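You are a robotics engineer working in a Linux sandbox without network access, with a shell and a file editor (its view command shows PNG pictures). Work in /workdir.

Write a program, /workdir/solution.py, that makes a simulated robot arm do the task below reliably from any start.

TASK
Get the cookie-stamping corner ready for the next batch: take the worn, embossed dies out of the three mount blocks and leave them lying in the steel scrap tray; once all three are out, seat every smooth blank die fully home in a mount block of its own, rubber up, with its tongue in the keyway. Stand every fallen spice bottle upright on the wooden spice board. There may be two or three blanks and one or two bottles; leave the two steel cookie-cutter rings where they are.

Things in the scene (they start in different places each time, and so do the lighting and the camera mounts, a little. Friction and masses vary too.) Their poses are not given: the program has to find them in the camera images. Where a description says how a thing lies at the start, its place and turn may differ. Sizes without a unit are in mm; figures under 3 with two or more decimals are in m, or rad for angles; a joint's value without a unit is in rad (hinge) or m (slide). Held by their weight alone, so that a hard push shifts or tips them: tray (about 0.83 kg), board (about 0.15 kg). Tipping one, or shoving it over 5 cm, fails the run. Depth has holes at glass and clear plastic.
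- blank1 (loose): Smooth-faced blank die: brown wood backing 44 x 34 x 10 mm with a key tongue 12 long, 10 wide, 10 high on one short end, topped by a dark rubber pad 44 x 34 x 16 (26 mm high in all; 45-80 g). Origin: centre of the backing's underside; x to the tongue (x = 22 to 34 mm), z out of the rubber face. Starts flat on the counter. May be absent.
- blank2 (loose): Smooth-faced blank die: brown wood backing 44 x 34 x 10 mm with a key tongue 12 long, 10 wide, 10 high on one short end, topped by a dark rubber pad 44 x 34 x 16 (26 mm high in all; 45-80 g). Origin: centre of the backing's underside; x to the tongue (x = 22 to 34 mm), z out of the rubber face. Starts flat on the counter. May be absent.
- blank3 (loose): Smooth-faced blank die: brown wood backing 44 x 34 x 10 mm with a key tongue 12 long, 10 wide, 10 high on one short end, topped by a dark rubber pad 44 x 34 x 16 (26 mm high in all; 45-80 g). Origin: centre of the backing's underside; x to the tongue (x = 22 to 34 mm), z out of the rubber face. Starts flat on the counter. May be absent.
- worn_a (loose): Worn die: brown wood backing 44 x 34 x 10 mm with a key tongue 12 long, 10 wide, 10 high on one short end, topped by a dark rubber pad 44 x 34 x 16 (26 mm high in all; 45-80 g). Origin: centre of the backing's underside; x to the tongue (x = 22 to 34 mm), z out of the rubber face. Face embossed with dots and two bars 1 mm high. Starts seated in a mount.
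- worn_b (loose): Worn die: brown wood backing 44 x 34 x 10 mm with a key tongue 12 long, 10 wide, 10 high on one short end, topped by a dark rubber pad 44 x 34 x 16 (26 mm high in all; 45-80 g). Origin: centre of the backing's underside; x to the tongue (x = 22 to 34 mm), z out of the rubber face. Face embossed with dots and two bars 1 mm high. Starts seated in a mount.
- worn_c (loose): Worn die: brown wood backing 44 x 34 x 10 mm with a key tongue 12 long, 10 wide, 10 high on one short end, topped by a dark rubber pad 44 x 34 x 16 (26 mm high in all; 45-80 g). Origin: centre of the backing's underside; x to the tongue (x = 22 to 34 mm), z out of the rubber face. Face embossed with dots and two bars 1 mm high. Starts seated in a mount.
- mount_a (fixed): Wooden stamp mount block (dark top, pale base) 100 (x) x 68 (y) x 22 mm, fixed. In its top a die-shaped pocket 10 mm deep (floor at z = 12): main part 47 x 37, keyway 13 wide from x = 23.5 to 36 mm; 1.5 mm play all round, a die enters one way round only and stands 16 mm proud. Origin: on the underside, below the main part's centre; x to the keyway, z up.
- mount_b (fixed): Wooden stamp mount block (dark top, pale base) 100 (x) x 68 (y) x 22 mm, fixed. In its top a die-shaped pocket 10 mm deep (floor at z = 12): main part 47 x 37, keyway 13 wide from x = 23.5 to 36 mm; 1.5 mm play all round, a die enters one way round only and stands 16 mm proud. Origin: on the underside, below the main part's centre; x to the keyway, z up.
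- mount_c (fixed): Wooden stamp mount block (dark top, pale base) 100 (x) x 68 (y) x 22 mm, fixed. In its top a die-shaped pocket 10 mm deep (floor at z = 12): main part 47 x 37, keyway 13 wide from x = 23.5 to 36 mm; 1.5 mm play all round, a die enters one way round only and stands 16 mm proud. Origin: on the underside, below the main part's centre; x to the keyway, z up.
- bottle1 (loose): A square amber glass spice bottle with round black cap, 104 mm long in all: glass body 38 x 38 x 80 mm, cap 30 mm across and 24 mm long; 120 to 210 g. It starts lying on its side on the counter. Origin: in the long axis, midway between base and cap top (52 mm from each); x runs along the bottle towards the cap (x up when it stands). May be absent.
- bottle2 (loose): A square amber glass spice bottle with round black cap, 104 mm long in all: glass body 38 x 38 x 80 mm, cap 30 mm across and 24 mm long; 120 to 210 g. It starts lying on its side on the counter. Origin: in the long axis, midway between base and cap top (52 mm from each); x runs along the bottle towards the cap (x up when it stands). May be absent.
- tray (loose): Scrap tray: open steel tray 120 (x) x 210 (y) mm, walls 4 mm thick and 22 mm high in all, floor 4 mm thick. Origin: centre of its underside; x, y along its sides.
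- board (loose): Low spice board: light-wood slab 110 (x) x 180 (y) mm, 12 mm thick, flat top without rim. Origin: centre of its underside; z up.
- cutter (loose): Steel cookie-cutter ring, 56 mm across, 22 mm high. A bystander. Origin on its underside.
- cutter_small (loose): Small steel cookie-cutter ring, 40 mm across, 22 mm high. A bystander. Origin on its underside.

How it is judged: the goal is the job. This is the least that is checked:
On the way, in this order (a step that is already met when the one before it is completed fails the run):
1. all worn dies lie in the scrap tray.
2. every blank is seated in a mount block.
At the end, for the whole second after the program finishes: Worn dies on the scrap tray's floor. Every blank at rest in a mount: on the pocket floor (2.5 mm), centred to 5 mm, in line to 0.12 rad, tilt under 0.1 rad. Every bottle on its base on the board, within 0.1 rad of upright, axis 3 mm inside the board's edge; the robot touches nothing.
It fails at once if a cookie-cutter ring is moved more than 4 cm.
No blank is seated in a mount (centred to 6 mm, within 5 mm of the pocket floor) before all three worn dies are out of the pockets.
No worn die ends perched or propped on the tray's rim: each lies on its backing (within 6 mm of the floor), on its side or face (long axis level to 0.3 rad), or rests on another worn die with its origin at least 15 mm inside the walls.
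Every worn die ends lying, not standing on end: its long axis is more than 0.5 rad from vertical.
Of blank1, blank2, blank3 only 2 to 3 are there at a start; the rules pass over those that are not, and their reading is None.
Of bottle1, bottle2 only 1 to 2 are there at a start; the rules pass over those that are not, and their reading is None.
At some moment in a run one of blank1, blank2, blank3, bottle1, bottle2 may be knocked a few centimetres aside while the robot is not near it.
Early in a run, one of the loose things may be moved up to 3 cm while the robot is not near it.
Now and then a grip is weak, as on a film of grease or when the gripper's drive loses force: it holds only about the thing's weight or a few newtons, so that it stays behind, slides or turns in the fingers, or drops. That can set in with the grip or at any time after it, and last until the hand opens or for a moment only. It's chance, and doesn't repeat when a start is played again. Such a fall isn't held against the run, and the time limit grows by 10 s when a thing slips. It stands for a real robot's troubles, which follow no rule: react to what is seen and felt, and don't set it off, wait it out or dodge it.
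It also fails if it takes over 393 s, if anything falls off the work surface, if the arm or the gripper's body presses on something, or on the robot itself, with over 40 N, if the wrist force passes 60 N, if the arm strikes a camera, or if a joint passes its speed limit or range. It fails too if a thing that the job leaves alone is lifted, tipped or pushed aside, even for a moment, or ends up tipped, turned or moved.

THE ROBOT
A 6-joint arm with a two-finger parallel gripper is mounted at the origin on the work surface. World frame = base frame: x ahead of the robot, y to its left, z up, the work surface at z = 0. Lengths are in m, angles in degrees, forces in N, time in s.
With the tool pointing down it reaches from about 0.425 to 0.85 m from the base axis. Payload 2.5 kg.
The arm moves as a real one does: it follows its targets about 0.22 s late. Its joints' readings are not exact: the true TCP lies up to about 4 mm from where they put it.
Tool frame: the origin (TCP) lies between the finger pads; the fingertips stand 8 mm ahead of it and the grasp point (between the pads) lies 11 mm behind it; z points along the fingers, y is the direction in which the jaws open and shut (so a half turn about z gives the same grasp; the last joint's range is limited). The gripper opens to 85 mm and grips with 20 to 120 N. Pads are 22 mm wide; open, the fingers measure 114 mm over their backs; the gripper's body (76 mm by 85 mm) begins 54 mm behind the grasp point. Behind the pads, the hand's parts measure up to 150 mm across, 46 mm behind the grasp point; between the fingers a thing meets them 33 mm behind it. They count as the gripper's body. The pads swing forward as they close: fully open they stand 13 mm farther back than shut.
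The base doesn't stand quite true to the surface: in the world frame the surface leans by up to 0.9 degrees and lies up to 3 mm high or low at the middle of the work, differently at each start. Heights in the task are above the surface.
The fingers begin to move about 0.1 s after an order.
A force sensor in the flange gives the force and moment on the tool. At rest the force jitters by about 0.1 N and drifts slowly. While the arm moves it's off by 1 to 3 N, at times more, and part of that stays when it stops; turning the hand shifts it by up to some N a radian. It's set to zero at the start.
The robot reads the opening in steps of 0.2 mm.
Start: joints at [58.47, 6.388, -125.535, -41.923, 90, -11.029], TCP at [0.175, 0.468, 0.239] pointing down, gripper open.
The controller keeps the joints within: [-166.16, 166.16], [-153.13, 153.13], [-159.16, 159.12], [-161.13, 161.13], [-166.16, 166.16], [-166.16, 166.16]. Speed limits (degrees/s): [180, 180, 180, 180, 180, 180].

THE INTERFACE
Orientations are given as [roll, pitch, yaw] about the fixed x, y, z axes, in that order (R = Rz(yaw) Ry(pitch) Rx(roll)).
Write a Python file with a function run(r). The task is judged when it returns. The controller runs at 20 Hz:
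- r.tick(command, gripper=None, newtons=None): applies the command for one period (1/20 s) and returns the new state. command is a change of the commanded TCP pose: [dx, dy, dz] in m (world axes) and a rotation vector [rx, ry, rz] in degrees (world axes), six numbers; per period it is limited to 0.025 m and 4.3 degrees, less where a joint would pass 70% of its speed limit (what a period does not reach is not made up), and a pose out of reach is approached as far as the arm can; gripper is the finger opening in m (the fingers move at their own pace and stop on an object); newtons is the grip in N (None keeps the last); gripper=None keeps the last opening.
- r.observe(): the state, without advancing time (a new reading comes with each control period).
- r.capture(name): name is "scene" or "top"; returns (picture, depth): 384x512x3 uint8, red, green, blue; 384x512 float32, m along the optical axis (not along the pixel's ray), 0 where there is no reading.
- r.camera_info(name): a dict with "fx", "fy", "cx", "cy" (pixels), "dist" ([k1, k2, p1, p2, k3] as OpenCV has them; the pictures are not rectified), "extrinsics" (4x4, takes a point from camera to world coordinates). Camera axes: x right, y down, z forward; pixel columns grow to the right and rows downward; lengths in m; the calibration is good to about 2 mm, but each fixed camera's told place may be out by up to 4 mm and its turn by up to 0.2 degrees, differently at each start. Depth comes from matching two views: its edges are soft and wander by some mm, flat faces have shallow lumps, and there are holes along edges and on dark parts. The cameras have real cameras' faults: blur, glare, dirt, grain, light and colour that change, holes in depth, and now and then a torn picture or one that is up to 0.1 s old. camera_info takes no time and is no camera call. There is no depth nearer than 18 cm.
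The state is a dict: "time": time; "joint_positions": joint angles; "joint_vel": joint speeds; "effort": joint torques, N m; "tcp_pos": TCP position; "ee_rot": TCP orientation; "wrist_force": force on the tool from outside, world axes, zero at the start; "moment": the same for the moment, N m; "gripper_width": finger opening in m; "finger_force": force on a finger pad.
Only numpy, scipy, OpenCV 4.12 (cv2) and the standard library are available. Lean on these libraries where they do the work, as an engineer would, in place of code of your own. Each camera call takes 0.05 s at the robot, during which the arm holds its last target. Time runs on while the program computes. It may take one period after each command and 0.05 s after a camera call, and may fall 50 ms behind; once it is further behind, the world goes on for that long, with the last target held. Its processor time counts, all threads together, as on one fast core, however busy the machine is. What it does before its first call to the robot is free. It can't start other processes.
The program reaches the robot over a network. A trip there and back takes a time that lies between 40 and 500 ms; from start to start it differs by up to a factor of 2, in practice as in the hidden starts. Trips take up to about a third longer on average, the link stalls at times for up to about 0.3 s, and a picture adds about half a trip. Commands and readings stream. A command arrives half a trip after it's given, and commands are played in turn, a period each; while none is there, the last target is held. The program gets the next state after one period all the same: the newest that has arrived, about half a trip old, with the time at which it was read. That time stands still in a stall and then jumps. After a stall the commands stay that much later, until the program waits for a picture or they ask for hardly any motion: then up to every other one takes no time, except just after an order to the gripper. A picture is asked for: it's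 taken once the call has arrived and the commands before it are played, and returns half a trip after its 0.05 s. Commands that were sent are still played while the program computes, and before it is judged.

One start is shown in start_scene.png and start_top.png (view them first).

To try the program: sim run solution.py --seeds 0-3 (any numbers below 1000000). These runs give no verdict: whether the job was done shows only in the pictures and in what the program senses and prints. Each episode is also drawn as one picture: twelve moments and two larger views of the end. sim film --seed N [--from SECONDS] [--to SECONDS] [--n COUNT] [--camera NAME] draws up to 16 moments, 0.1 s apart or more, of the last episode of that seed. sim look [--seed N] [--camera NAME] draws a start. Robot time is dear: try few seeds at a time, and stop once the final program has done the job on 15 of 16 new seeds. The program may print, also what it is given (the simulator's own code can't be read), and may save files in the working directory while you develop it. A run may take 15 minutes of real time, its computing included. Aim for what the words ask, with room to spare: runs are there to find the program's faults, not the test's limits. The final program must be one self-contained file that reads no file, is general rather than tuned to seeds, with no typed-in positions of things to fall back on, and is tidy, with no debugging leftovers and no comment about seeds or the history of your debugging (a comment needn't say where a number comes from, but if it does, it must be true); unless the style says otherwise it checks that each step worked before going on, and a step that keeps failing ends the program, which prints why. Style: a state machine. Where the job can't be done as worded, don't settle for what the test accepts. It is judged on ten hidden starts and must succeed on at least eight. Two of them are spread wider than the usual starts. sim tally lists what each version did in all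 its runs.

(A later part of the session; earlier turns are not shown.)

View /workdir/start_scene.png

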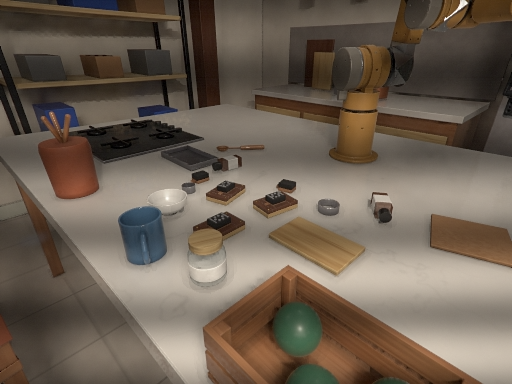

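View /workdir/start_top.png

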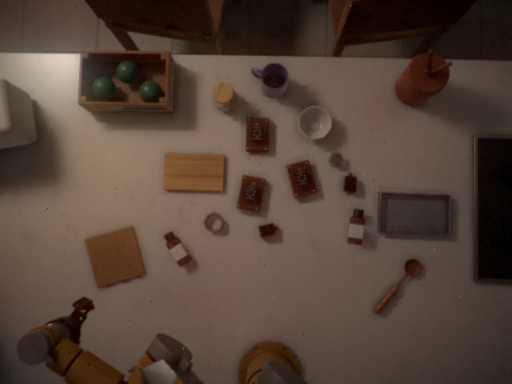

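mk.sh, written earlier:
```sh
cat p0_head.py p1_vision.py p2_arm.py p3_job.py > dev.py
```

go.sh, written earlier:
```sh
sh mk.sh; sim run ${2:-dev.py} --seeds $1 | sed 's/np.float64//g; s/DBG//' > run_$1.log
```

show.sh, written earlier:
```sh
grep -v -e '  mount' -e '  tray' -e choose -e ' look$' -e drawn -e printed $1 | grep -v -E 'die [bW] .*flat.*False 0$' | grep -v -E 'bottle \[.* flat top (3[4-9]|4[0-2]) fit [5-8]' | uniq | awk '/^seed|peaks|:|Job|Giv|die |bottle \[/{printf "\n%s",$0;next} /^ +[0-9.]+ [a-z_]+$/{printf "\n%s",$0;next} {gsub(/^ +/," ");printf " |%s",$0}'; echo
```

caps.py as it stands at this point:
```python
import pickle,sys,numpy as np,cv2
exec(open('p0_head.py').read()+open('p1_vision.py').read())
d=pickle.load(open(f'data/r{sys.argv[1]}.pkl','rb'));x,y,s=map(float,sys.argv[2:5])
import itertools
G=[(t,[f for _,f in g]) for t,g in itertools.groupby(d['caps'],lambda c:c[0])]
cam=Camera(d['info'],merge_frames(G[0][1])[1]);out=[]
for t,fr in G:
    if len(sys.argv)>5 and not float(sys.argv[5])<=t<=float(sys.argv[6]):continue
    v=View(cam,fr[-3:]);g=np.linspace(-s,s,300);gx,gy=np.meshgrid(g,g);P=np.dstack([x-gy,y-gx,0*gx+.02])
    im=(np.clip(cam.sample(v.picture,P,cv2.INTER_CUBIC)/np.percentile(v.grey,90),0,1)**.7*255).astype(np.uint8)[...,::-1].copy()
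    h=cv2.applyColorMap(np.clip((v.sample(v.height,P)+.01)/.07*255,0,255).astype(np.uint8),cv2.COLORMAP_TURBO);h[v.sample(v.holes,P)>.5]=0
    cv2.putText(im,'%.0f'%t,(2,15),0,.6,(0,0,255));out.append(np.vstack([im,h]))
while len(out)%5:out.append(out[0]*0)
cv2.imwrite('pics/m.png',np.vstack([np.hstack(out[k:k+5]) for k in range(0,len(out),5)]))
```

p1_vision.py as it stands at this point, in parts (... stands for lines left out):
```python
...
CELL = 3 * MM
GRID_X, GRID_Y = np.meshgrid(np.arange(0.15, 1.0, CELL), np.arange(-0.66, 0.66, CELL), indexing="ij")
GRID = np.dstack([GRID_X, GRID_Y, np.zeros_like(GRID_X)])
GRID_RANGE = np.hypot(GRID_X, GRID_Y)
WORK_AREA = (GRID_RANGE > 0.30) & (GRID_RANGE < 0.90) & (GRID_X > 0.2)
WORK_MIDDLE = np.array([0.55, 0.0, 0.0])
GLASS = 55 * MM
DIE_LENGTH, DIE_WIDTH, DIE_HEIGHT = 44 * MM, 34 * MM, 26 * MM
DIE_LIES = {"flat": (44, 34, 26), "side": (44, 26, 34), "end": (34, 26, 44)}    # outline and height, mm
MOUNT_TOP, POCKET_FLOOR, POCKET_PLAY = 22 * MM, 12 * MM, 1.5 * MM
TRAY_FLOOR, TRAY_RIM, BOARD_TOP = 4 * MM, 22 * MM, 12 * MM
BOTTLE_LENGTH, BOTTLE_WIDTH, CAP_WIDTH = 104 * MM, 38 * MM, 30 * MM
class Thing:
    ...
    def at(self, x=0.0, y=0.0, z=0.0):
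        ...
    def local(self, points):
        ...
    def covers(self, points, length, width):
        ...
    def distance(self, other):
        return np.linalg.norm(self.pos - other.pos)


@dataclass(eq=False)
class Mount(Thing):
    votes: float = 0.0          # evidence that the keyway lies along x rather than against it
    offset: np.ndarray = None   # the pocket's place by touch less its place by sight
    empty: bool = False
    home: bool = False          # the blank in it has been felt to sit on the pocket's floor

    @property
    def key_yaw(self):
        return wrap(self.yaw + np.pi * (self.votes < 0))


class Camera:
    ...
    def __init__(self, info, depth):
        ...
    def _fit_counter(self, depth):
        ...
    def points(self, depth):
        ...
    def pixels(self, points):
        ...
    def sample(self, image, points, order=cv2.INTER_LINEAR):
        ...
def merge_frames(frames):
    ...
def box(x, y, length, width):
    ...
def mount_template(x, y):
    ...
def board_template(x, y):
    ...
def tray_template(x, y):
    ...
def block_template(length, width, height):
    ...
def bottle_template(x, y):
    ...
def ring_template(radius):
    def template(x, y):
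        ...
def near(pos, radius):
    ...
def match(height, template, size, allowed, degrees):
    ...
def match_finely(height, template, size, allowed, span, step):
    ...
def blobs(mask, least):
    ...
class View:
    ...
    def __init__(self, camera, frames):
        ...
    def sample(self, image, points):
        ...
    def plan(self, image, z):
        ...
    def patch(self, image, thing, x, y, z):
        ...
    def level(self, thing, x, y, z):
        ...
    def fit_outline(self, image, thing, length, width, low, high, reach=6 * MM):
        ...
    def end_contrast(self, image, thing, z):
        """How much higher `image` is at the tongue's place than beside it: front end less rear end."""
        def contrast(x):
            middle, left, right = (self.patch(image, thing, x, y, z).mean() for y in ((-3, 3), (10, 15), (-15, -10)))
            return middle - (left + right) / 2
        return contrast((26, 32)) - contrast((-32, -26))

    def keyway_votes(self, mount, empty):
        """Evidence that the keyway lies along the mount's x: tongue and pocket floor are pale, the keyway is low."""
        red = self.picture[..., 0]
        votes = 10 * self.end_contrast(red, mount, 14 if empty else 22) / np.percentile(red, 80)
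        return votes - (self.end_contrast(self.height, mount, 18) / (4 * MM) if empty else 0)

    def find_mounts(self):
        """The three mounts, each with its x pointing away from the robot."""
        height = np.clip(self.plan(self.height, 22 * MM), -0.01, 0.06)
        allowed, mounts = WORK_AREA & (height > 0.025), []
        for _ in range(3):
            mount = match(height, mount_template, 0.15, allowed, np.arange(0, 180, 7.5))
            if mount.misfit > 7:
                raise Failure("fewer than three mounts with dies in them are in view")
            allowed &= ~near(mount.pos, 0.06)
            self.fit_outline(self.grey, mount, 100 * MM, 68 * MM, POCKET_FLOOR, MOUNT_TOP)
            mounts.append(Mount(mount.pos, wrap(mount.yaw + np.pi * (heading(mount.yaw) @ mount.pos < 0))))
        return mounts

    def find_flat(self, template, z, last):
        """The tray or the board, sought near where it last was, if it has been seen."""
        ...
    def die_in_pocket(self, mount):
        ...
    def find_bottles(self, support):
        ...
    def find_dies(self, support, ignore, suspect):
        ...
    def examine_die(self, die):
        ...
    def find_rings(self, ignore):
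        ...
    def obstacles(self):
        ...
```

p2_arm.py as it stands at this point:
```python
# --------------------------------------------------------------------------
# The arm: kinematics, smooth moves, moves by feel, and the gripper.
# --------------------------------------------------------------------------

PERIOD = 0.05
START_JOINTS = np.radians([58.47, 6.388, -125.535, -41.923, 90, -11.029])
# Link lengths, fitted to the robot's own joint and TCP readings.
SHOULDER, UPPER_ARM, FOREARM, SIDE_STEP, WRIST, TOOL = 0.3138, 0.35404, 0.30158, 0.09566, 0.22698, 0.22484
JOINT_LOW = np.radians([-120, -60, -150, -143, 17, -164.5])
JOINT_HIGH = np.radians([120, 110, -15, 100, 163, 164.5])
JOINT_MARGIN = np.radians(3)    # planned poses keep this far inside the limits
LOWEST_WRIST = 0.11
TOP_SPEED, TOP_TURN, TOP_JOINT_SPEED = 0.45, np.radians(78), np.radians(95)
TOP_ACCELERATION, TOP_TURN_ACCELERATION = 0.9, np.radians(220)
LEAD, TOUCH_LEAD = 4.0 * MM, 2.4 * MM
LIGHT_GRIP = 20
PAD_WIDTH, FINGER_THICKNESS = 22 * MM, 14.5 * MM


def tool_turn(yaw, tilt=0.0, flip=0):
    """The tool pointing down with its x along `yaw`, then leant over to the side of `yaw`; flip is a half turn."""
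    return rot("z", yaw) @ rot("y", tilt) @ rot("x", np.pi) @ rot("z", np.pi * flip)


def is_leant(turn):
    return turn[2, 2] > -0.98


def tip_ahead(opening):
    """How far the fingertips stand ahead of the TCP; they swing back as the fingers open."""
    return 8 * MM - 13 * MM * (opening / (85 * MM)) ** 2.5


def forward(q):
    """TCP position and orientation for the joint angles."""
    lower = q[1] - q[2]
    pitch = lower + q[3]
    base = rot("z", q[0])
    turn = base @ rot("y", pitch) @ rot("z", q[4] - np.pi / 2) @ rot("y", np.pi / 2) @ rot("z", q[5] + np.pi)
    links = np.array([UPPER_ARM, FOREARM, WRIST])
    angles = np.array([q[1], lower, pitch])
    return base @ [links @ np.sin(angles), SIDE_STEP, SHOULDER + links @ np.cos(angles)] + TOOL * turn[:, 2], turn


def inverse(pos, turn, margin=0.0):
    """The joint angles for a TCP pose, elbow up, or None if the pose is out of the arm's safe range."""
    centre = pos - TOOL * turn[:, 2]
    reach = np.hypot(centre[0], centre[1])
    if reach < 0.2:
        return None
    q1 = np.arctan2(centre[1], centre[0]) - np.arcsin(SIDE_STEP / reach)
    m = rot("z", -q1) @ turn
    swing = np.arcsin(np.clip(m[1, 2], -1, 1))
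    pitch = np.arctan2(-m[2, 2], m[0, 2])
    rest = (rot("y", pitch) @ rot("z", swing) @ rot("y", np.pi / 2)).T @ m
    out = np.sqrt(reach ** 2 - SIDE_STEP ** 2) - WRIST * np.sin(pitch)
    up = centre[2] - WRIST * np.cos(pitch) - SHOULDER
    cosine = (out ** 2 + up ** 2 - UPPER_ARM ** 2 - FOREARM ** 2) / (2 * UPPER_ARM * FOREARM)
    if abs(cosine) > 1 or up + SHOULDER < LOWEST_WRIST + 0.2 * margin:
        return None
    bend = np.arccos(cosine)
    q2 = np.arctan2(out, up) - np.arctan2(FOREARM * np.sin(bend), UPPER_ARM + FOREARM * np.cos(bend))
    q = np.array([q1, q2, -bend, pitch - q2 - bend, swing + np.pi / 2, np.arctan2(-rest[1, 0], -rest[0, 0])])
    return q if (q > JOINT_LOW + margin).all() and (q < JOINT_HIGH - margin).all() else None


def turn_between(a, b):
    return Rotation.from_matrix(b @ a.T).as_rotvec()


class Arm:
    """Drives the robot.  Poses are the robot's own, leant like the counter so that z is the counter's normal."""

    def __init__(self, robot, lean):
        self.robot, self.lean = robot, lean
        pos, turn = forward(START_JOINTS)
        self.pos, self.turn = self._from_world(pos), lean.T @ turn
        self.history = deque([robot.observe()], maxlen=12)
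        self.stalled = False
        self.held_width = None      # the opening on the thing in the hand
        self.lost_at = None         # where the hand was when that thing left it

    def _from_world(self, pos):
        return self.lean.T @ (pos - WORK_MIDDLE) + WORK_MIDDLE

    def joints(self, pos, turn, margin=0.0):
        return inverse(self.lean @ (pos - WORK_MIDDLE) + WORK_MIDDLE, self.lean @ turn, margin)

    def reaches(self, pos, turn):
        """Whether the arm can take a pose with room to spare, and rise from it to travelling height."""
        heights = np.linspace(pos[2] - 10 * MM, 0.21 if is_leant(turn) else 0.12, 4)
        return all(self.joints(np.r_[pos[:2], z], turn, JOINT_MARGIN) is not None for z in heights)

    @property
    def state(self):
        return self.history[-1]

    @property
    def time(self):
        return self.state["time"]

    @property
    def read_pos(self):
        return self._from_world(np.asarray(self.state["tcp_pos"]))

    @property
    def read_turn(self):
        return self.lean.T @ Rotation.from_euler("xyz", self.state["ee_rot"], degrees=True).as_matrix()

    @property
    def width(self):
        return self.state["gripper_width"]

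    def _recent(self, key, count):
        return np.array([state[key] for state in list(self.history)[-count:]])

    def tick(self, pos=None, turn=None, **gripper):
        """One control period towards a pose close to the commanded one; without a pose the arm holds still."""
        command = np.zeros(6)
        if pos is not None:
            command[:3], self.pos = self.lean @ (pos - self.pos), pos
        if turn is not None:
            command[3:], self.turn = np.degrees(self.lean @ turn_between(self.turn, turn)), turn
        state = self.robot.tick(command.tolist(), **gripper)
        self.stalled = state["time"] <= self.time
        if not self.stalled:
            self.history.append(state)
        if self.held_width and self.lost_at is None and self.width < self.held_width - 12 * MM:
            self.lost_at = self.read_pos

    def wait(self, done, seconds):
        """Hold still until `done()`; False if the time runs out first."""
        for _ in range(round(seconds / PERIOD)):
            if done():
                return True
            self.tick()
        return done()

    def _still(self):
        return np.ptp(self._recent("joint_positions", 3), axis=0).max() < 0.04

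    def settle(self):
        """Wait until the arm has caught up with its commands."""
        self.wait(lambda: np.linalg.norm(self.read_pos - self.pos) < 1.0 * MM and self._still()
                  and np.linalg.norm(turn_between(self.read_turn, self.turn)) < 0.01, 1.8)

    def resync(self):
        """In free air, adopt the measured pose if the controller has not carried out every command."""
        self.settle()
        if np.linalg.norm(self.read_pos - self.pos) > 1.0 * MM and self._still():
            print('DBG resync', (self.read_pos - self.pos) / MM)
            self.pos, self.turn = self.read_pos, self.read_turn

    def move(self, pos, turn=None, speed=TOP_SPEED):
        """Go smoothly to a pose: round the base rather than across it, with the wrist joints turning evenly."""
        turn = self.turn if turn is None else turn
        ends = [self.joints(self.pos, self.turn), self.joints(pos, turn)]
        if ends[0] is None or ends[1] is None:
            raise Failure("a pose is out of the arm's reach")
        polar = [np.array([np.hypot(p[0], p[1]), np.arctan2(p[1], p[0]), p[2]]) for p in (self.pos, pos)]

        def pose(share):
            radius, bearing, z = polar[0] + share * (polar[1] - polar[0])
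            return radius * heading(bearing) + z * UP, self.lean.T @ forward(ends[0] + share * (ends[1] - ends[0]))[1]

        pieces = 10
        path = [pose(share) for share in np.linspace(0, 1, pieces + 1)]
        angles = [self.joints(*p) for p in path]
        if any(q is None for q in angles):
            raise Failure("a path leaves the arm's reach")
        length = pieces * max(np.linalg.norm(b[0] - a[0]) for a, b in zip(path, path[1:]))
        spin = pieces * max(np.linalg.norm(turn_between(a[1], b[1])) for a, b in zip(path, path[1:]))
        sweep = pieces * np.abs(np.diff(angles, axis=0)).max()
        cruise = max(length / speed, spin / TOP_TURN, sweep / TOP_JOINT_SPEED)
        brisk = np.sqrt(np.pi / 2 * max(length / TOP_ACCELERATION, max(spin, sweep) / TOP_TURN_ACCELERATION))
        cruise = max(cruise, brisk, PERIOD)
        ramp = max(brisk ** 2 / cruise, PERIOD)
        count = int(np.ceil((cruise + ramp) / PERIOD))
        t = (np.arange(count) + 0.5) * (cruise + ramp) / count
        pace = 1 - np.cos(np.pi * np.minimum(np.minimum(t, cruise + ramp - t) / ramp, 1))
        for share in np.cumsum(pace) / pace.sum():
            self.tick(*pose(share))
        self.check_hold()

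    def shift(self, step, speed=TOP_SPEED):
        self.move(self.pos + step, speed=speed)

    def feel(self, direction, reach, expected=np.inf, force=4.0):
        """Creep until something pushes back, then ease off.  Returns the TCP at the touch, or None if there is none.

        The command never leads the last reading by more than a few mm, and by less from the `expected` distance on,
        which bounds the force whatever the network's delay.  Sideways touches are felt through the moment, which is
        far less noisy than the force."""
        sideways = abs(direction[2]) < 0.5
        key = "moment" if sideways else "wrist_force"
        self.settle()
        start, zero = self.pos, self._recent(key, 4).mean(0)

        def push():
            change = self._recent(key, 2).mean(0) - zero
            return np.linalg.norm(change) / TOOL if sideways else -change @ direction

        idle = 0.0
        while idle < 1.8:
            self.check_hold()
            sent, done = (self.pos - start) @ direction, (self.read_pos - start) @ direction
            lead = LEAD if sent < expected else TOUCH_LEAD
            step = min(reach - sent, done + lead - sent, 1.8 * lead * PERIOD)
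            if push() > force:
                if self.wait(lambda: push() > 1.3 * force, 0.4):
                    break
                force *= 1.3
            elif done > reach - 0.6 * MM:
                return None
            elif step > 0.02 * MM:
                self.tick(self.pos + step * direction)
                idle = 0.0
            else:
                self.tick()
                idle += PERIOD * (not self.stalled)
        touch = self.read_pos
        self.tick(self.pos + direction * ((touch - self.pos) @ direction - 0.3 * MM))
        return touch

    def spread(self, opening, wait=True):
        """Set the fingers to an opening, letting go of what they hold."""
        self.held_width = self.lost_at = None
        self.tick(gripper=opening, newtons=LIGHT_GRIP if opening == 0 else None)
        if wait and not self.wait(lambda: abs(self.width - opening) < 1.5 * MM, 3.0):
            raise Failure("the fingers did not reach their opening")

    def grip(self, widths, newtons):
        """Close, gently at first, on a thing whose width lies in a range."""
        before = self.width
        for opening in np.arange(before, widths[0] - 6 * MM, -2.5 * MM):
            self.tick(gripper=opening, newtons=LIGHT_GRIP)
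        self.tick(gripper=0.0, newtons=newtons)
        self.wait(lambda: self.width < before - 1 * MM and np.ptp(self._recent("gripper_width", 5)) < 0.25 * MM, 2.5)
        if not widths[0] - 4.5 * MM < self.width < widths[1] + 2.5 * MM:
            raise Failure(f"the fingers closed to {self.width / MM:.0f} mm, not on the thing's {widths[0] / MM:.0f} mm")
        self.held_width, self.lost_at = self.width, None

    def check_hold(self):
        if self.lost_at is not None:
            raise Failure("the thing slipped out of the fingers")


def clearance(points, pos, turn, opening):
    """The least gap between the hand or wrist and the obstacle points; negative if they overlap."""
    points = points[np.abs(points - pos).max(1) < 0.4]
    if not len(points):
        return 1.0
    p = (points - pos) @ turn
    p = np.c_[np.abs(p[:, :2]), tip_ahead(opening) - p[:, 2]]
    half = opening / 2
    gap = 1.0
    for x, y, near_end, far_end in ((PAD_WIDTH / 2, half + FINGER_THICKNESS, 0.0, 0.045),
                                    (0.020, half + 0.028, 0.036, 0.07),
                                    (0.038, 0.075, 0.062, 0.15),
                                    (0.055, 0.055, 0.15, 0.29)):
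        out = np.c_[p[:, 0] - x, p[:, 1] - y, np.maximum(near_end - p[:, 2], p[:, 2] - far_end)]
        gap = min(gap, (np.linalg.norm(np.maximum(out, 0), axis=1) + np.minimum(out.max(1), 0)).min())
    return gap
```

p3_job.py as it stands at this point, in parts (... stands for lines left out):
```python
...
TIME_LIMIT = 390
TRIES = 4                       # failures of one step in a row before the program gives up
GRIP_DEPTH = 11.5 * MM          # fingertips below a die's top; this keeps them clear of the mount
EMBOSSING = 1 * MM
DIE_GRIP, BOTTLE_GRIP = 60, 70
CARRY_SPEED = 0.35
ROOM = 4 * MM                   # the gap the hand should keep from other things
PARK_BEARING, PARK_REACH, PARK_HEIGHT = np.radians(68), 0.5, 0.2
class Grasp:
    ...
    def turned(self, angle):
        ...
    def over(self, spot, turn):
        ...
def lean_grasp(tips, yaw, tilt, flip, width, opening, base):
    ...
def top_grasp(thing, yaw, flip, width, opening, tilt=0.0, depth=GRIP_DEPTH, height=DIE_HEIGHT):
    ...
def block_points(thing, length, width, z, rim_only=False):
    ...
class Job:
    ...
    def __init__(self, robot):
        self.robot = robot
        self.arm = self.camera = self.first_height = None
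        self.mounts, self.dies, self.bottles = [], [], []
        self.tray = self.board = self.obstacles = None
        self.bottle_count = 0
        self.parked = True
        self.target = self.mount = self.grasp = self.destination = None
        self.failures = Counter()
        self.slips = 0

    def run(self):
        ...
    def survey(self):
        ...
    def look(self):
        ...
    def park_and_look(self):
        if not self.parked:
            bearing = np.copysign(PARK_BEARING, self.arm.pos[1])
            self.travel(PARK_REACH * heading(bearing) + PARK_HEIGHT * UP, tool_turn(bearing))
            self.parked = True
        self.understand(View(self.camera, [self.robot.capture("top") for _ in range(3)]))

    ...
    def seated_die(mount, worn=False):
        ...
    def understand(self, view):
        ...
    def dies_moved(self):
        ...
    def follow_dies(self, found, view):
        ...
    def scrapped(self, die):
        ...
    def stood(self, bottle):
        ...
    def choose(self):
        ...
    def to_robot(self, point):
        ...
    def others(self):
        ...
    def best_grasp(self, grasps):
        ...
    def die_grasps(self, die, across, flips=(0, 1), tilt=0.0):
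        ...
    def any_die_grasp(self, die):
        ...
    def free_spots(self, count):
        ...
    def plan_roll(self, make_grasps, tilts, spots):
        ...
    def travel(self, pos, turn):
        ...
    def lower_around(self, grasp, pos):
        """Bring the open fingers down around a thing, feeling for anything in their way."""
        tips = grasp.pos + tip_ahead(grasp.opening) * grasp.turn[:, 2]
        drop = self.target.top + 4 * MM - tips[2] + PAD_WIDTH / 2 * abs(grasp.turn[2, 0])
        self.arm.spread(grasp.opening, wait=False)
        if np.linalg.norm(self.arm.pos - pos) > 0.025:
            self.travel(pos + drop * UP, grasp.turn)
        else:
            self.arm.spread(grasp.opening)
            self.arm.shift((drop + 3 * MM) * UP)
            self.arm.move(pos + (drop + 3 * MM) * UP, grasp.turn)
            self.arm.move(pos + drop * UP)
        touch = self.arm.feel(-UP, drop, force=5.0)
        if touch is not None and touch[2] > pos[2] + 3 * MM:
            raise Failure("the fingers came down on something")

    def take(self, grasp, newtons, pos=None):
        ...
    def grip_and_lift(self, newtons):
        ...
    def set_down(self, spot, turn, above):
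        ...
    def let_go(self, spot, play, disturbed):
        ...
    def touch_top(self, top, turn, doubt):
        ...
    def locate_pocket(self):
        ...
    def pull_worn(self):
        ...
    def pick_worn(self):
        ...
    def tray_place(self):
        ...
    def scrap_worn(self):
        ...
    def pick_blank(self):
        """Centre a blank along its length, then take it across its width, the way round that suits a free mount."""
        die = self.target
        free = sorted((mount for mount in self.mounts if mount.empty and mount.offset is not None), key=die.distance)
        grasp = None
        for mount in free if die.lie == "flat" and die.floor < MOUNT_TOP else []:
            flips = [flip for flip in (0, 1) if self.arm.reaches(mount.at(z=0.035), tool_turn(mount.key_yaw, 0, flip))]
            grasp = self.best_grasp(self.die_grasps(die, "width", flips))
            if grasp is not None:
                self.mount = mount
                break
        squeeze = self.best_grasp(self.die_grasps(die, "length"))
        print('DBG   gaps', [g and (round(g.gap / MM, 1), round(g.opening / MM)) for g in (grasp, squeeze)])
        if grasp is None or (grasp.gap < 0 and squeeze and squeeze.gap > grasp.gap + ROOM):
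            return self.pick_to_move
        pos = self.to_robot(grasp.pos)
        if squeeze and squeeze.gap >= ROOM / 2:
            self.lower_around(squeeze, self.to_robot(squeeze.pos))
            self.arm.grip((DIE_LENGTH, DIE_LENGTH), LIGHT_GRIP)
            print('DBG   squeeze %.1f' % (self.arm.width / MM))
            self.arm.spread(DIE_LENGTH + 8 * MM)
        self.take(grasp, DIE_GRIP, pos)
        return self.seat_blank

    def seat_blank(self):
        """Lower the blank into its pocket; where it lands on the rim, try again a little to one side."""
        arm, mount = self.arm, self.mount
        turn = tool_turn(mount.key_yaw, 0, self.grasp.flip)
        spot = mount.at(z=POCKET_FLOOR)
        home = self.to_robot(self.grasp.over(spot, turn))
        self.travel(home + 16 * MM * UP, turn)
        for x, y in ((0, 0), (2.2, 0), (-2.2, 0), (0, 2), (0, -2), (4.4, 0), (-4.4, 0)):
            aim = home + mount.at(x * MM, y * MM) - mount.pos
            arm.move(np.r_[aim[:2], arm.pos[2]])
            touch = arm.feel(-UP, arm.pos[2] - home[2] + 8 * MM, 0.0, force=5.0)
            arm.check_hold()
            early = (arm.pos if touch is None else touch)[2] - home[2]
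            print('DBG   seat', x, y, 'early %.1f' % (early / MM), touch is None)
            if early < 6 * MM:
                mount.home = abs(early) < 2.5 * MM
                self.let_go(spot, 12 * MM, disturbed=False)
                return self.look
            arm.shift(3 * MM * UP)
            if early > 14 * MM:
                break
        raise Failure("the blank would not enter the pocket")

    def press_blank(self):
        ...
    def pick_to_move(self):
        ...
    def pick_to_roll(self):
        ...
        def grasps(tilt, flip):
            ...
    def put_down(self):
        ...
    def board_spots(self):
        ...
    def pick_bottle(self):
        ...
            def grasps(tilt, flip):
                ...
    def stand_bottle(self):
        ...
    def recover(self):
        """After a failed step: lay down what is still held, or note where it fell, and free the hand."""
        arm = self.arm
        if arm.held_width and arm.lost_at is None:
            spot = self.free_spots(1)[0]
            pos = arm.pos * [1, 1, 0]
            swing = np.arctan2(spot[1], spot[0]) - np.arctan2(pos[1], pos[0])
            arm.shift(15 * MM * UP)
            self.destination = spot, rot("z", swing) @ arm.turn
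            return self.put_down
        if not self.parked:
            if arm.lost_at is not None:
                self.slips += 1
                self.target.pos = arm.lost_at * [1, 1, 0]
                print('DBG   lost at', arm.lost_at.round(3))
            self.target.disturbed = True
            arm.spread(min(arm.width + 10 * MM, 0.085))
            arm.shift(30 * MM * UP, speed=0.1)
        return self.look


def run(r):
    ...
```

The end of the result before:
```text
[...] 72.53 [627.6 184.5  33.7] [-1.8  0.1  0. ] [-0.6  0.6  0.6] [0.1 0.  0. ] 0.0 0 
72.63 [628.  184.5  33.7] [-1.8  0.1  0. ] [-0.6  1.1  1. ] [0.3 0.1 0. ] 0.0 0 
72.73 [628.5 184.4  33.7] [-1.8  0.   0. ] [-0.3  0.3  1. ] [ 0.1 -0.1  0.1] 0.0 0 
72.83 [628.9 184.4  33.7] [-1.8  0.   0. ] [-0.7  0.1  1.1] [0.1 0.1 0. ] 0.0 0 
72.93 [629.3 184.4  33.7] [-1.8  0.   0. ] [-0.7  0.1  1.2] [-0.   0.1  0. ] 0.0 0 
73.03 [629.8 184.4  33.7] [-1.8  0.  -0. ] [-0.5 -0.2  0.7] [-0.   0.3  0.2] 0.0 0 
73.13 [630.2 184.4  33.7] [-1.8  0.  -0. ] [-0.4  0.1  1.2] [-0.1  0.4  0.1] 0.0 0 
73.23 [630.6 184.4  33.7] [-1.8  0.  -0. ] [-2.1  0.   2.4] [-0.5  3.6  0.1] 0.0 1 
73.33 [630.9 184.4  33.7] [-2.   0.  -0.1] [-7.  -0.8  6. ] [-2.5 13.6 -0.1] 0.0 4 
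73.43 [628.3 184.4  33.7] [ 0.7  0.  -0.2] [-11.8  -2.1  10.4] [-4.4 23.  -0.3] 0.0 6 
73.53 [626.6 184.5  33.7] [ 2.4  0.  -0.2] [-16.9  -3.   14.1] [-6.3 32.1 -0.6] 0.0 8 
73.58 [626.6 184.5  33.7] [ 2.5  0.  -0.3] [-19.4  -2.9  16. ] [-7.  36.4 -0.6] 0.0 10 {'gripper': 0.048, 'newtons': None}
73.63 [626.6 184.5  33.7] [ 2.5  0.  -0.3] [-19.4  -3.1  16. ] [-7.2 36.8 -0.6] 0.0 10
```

```bash
cd /workdir; sed -n '/^seed 4: /,$p' run_2-4.log | grep -E 'tray|die W' | head -24;  sed -n '/^seed 2: /,$p' run_2-4.log | grep -E 'tray' | head; python3 caps.py 43356 .575 .385 .13 0 140
```

View /workdir/pics/m.png

```text
       tray [0.573 0.384 0.   ] 3.2 board [ 0.6   -0.225  0.   ] 2.2
       die W [0.576 0.388 0.   ] 9 flat top 30 fit 3.9 emb 0.083 True [0.0019 0.002 ]
       tray [0.564 0.399 0.   ] 3.8 board [ 0.6   -0.225  0.   ] 2.2
       die W [0.56  0.462 0.   ] 6 flat top 30 fit 4.4 emb 0.095 False 0
       die W [0.577 0.388 0.   ] 11 flat top 30 fit 3.7 emb 0.090 True [0.0003 0.0036]
       tray [0.564 0.399 0.   ] 4.0 board [ 0.597 -0.225  0.   ] 2.3
       die W [0.56  0.462 0.   ] 6 flat top 30 fit 4.5 emb 0.109 False 0
       die W [0.579 0.34  0.   ] 12 flat top 30 fit 5.1 emb 0.079 True [0.0008 0.0075]
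       die W [0.578 0.39  0.   ] 8 flat top 30 fit 3.8 emb 0.088 True [0.0008 0.0018]
       tray [0.564 0.399 0.   ] 4.7 board [ 0.6   -0.225  0.   ] 2.6
       die W [0.56  0.462 0.   ] 6 flat top 30 fit 4.7 emb 0.103 False 0
       die W [0.579 0.34  0.   ] 11 flat top 30 fit 5.1 emb 0.093 True [0.0019 0.003 ]
       die W [0.578 0.39  0.   ] 8 flat top 30 fit 4.2 emb 0.092 True [0.0029 0.0029]
       tray [0.564 0.399 0.   ] 4.6 board [ 0.597 -0.225  0.   ] 2.2
       die W [0.56  0.462 0.   ] 6 flat top 30 fit 4.6 emb 0.105 False 0
       die W [0.579 0.34  0.   ] 12 flat top 30 fit 4.8 emb 0.092 True [0.0012 0.0002]
       die W [0.578 0.39  0.   ] 8 flat top 30 fit 3.8 emb 0.095 True [ 0.001  -0.0008]
       tray [0.564 0.399 0.   ] 4.6 board [ 0.597 -0.222  0.   ] 2.3
       die W [0.56  0.462 0.   ] 7 flat top 30 fit 4.6 emb 0.110 False 0
       die W [0.578 0.346 0.   ] 11 flat top 30 fit 4.6 emb 0.076 True [ 0.0015 -0.    ]
       die W [0.578 0.39  0.   ] 9 flat top 30 fit 3.9 emb 0.082 True [0.0036 0.0007]
       tray [0.564 0.399 0.   ] 4.5 board [ 0.6   -0.222  0.   ] 2.3
       die W [0.56  0.461 0.   ] 7 flat top 30 fit 4.1 emb 0.107 False 0
       die W [0.578 0.343 0.   ] 3 flat top 30 fit 4.6 emb 0.088 True [0.0009 0.001 ]
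       tray [ 0.528 -0.414  0.   ] 2.9 board [0.522 0.306 0.   ] 2.2
       tray [ 0.528 -0.414  0.   ] 3.7 board [0.522 0.306 0.   ] 2.4
       tray [ 0.528 -0.414  0.   ] 4.3 board [0.522 0.306 0.   ] 2.4
       tray [ 0.528 -0.414  0.   ] 4.6 board [0.522 0.306 0.   ] 2.3
       tray [ 0.528 -0.414  0.   ] 4.6 board [0.522 0.306 0.   ] 2.5
       tray [ 0.528 -0.414  0.   ] 4.7 board [0.522 0.306 0.   ] 2.5
       tray [ 0.528 -0.414  0.   ] 4.4 board [0.522 0.306 0.   ] 2.3
       tray [ 0.528 -0.414  0.   ] 4.7 board [0.522 0.306 0.   ] 2.5
       tray [ 0.528 -0.414  0.   ] 4.8 board [0.522 0.306 0.   ] 2.5
       tray [0.615 0.357 0.   ] 2.9 board [ 0.669 -0.261  0.   ] 2.3
```

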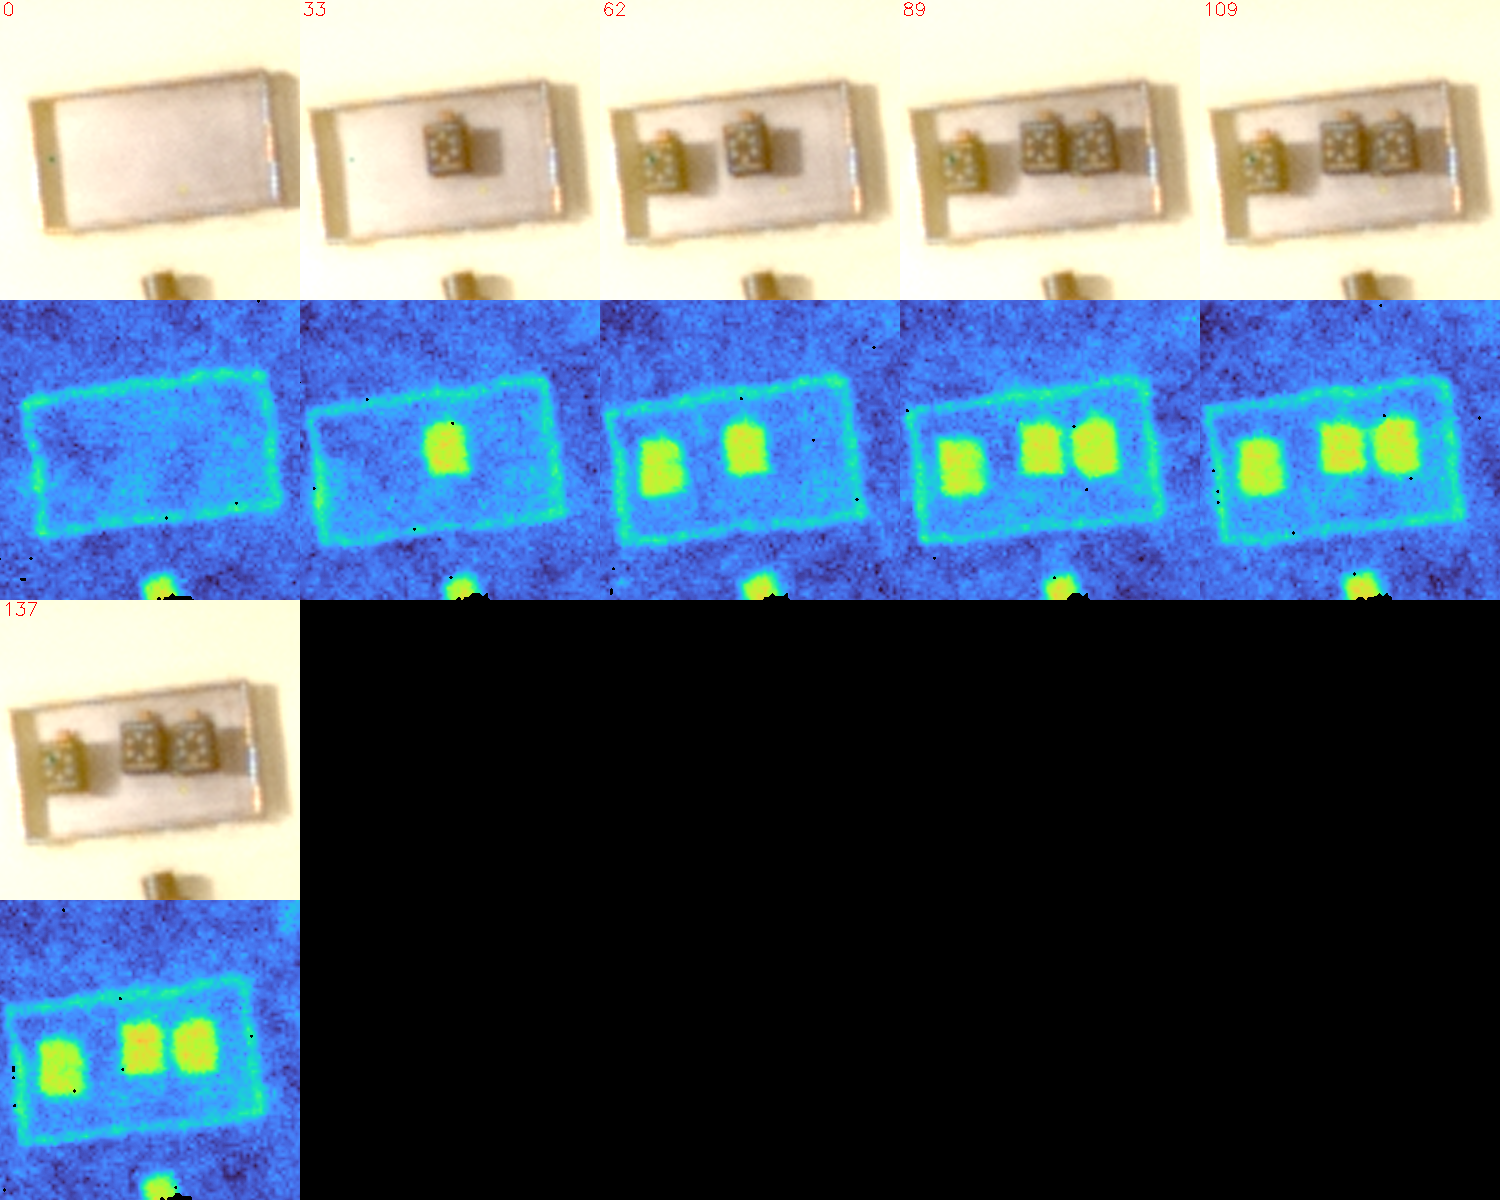

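```bash
cd /workdir; python3 - <<'E'
s=open('p1_vision.py').read()
a=s.index('    def keyway_votes');b=s.index('    def find_mounts')
s=s[:a]+'''    def keyway_votes(self, mount, empty):
        """Evidence that the keyway lies along the mount's x.  Lit or in shadow it differs from the plain top;
        an empty keyway is also low, and a tongue in it is pale."""
        def oddness(x):
            plain = np.median([self.patch(self.picture, mount, x, y, 22) for y in ((11, 18), (-18, -11))], axis=(0, 1))
            change = (self.patch(self.picture, mount, x, (-5, 5), 20) - plain).reshape(9, 9, 3)
            return np.linalg.norm(cv2.blur(change, (3, 3)), axis=2).mean()

        red = self.picture[..., 0]
        unit = np.percentile(red, 80) / 10
        votes = (oddness((27, 35)) - oddness((-35, -27))) / unit
        if empty:
            return votes - self.end_contrast(self.height, mount, 18) / (4 * MM)
        return votes + self.end_contrast(red, mount, 22) / unit

'''+s[b:]
s=s.replace('''    empty: bool = False
''','''    empty: bool = False
    refusals: int = 0           # how often a blank would not go in
''')
open('p1_vision.py','w').write(s)
s=open('p2_arm.py').read()
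s=s.replace('''        self.stalled = False
''','''        self.stalled = False
        self.closing = False        # the fingers' last order was to shut
''').replace('''        self.held_width = self.lost_at = None
''','''        self.held_width = self.lost_at = None
        self.closing = opening == 0
''').replace('''        before = self.width
''','''        before, self.closing = self.width, True
''')
open('p2_arm.py','w').write(s)
s=open('p3_job.py').read()
s=s.replace('''        self.arm.spread(grasp.opening, wait=False)
        if np.linalg.norm(self.arm.pos - pos) > 0.025:
            self.travel(pos + drop * UP, grasp.turn)
        else:
            self.arm.spread(grasp.opening)
            self.arm.shift((drop + 3 * MM) * UP)
            self.arm.move(pos + (drop + 3 * MM) * UP, grasp.turn)
            self.arm.move(pos + drop * UP)
''','''        if np.linalg.norm(self.arm.pos - pos) > 0.025:
            self.arm.spread(grasp.opening, wait=False)
            self.travel(pos + drop * UP, grasp.turn)
        else:
            self.arm.shift((drop + 3 * MM) * UP)
            self.arm.move(pos + (drop + 3 * MM) * UP, grasp.turn)
            self.arm.spread(grasp.opening, wait=False)
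            self.arm.move(pos + drop * UP)
''')
s=s.replace('''            arm.spread(min(arm.width + 10 * MM, 0.085))
''','''            if arm.closing:
                arm.spread(min(arm.width + 8 * MM, 0.085))
''')
s=s.replace('''        free = sorted((mount for mount in self.mounts if mount.empty and mount.offset is not None), key=die.distance)
''','''        free = sorted((mount for mount in self.mounts if mount.empty and mount.offset is not None),
                      key=lambda mount: (mount.refusals, die.distance(mount)))
''').replace('''        raise Failure("the blank would not enter''','''        mount.refusals += 1
        raise Failure("the blank would not enter''')
s=s.replace('''            self.parked = True
''','''            self.parked = True
            self.arm.resync()
''') if False else s
open('p3_job.py','w').write(s)
E
cat > p8_roll.py <<'E'
_choose=Job.choose
def choose(j):
    if all(m.offset is None for m in j.mounts):return _choose(j)
    plan=j.__dict__.setdefault('plan',['side','wrong','auto','auto','side','auto'])
    if not plan:return None
    act=plan.pop(0);B=[d for d in j.dies if not d.worn]
    j.target=die=next((d for d in B if d.disturbed),B[0]);print('DBG ==',act,die.lie)
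    if act=='side':
        DIE_LIES['x']=(44,34,26);die.lie='x';n=j.pick_to_roll();del DIE_LIES['x'];j.destination=(j.destination[0]+.004*UP,j.destination[1]);return n
    if act=='wrong':die.yaw+=np.pi
    return j.pick_to_roll
Job.choose=choose
E
sh mk.sh; cat dev.py p8_roll.py > devroll.py; (sh go.sh 5 devroll.py & sh go.sh 2; wait); sh show.sh run_5.log; sh show.sh run_2.log
```

```text

seed 5: ran (141.72 s, 9.18 s of it while the program computed)
  peaks (forces smoothed over 0.04 s; joint_speed as a share of its limit): {'wrist_N': 30.74, 'joint_speed': 0.5}
     1.5 locate_pocket | offset [-1.5  2.2 -3. ]
     22.3 pull_worn | dm [0.48 1.34 0.01]
     24.7 scrap_worn | early 0.2 False | == side flat
     35.5 recover
       die b [0.439 0.059 0.   ] 140 flat top 26 fit 3.7 emb 0.009 True [0.0017 0.0025] | == wrong flat
     35.5 pick_to_roll | roll gap 6 [   9.   42. -108.  -23.   63.  -32.] [ -24.   45. -131.  -64.  131. -122.] | width 42.0 force 60
     48.1 put_down | early 10.3 False
       die b [0.477 0.063 0.   ] -176 side top 34 fit 5.1 emb 0.190 True [0.0006 0.0072] | == auto side
     58.1 pick_to_roll | roll gap 14 [ -23.   42. -129.  -56.  130.   54.] [  13.   45. -115.  -46.   52.  127.] | width 43.9 force 3
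     70.1 put_down
    put_down: the thing slipped out of the fingers
     70.9 recover | lost at [0.475 0.06  0.056]
       die b [0.475 0.063 0.   ] -172 side top 34 fit 4.5 emb 0.190 True [0.0009 0.0042] | == auto side
     74.5 pick_to_roll | roll gap 10 [ -23.   41. -126.  -50.  128.   50.] [  14.   45. -115.  -45.   52.  127.] | width 42.3 force 60
     86.3 put_down | early 1.6 False
       die b [0.481 0.072 0.   ] 165 flat top 26 fit 3.5 emb 0.006 True [0.0008 0.0068] | == side flat | roll gap 12 [ -24.   58. -139.  -98.  135.   78.] [  12.   45. -104.  -26.   59.  141.] | width 43.9 force 6
     110.3 put_down
    put_down: the thing slipped out of the fingers
     111.1 recover | lost at [0.477 0.068 0.042]
       die b [0.479 0.069 0.   ] 164 flat top 26 fit 3.8 emb 0.010 True [0.0006 0.0041] | == auto flat
     114.9 pick_to_roll | roll gap 11 [ -25.   58. -140.  -99.  135.   78.] [  11.   45. -105.  -26.   59.  141.] | width 42.3 force 61
     126.1 put_down | early 5.0 False
       die b [0.482 0.073 0.   ] -33 propped top 32 fit 5.3 emb 0.229 True [0.0074 0.0021]
    Job done after 138 s.
    peaks [(54, 31), (133, 32)] | id 3028 maxF at 54.3917 |1 run

seed 2: ran (244.67 s, 11.73 s of it while the program computed)
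  peaks (forces smoothed over 0.04 s; joint_speed as a share of its limit): {'wrist_N': 29.78, 'joint_speed': 0.45}
     2.1 locate_pocket | offset [-7.6  2.3 -3.1]
     23.4 pull_worn | dm [ 0.57  1.07 -0.03]
     26.0 scrap_worn | early 0.8 False
     37.1 locate_pocket | offset [-9.   1.2 -3.3]
     54.6 pull_worn | dm [ 0.21  0.78 -0.05]
     56.8 scrap_worn | early 0.8 False
     68.4 locate_pocket | offset [-8.5  0.1 -3.4]
     86.7 pull_worn | dm [ 0.04  0.58 -0.07]
     89.0 scrap_worn | early 1.0 False
     100.9 pick_blank | gaps [((23.0), 50), ((36.1), 60)] | squeeze 43.4 | width 33.7 force 9
     118.4 seat_blank | seat 0 0 early -2.8 False
     131.6 pick_blank | gaps [((6.2), 50), ((34.7), 60)] | squeeze 43.4 | width 32.3 force 59
     149.1 seat_blank | seat 0 0 early -2.7 False
     162.7 press_blank | proud 1.0
     175.2 press_blank | proud 1.0
     188.4 pick_bottle | roll gap 3 [  23.   37. -111.  -25.   99.   12.] [  43.   64. -103.  -81.   35.   86.] | width 36.9 force 71
     200.0 stand_bottle | early 3.1 False
       bottle [0.513 0.356 0.   ] 0 standing top 115 fit 0.0
     213.2 pick_bottle | roll gap 7 [-30.  45. -96. -16.  86.  -7.] [  -2.   56. -124.  -87.  146.  -94.] | width 37.1 force 70
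     227.0 stand_bottle | early 5.7 False
       bottle [0.514 0.356 0.   ] 0 standing top 115 fit 0.0
       bottle [0.526 0.255 0.   ] 0 standing top 113 fit 0.0
    Job done after 241 s.
    peaks [(17, 30), (50, 29)] | id 47648 maxF at 17.4 |1 run
```

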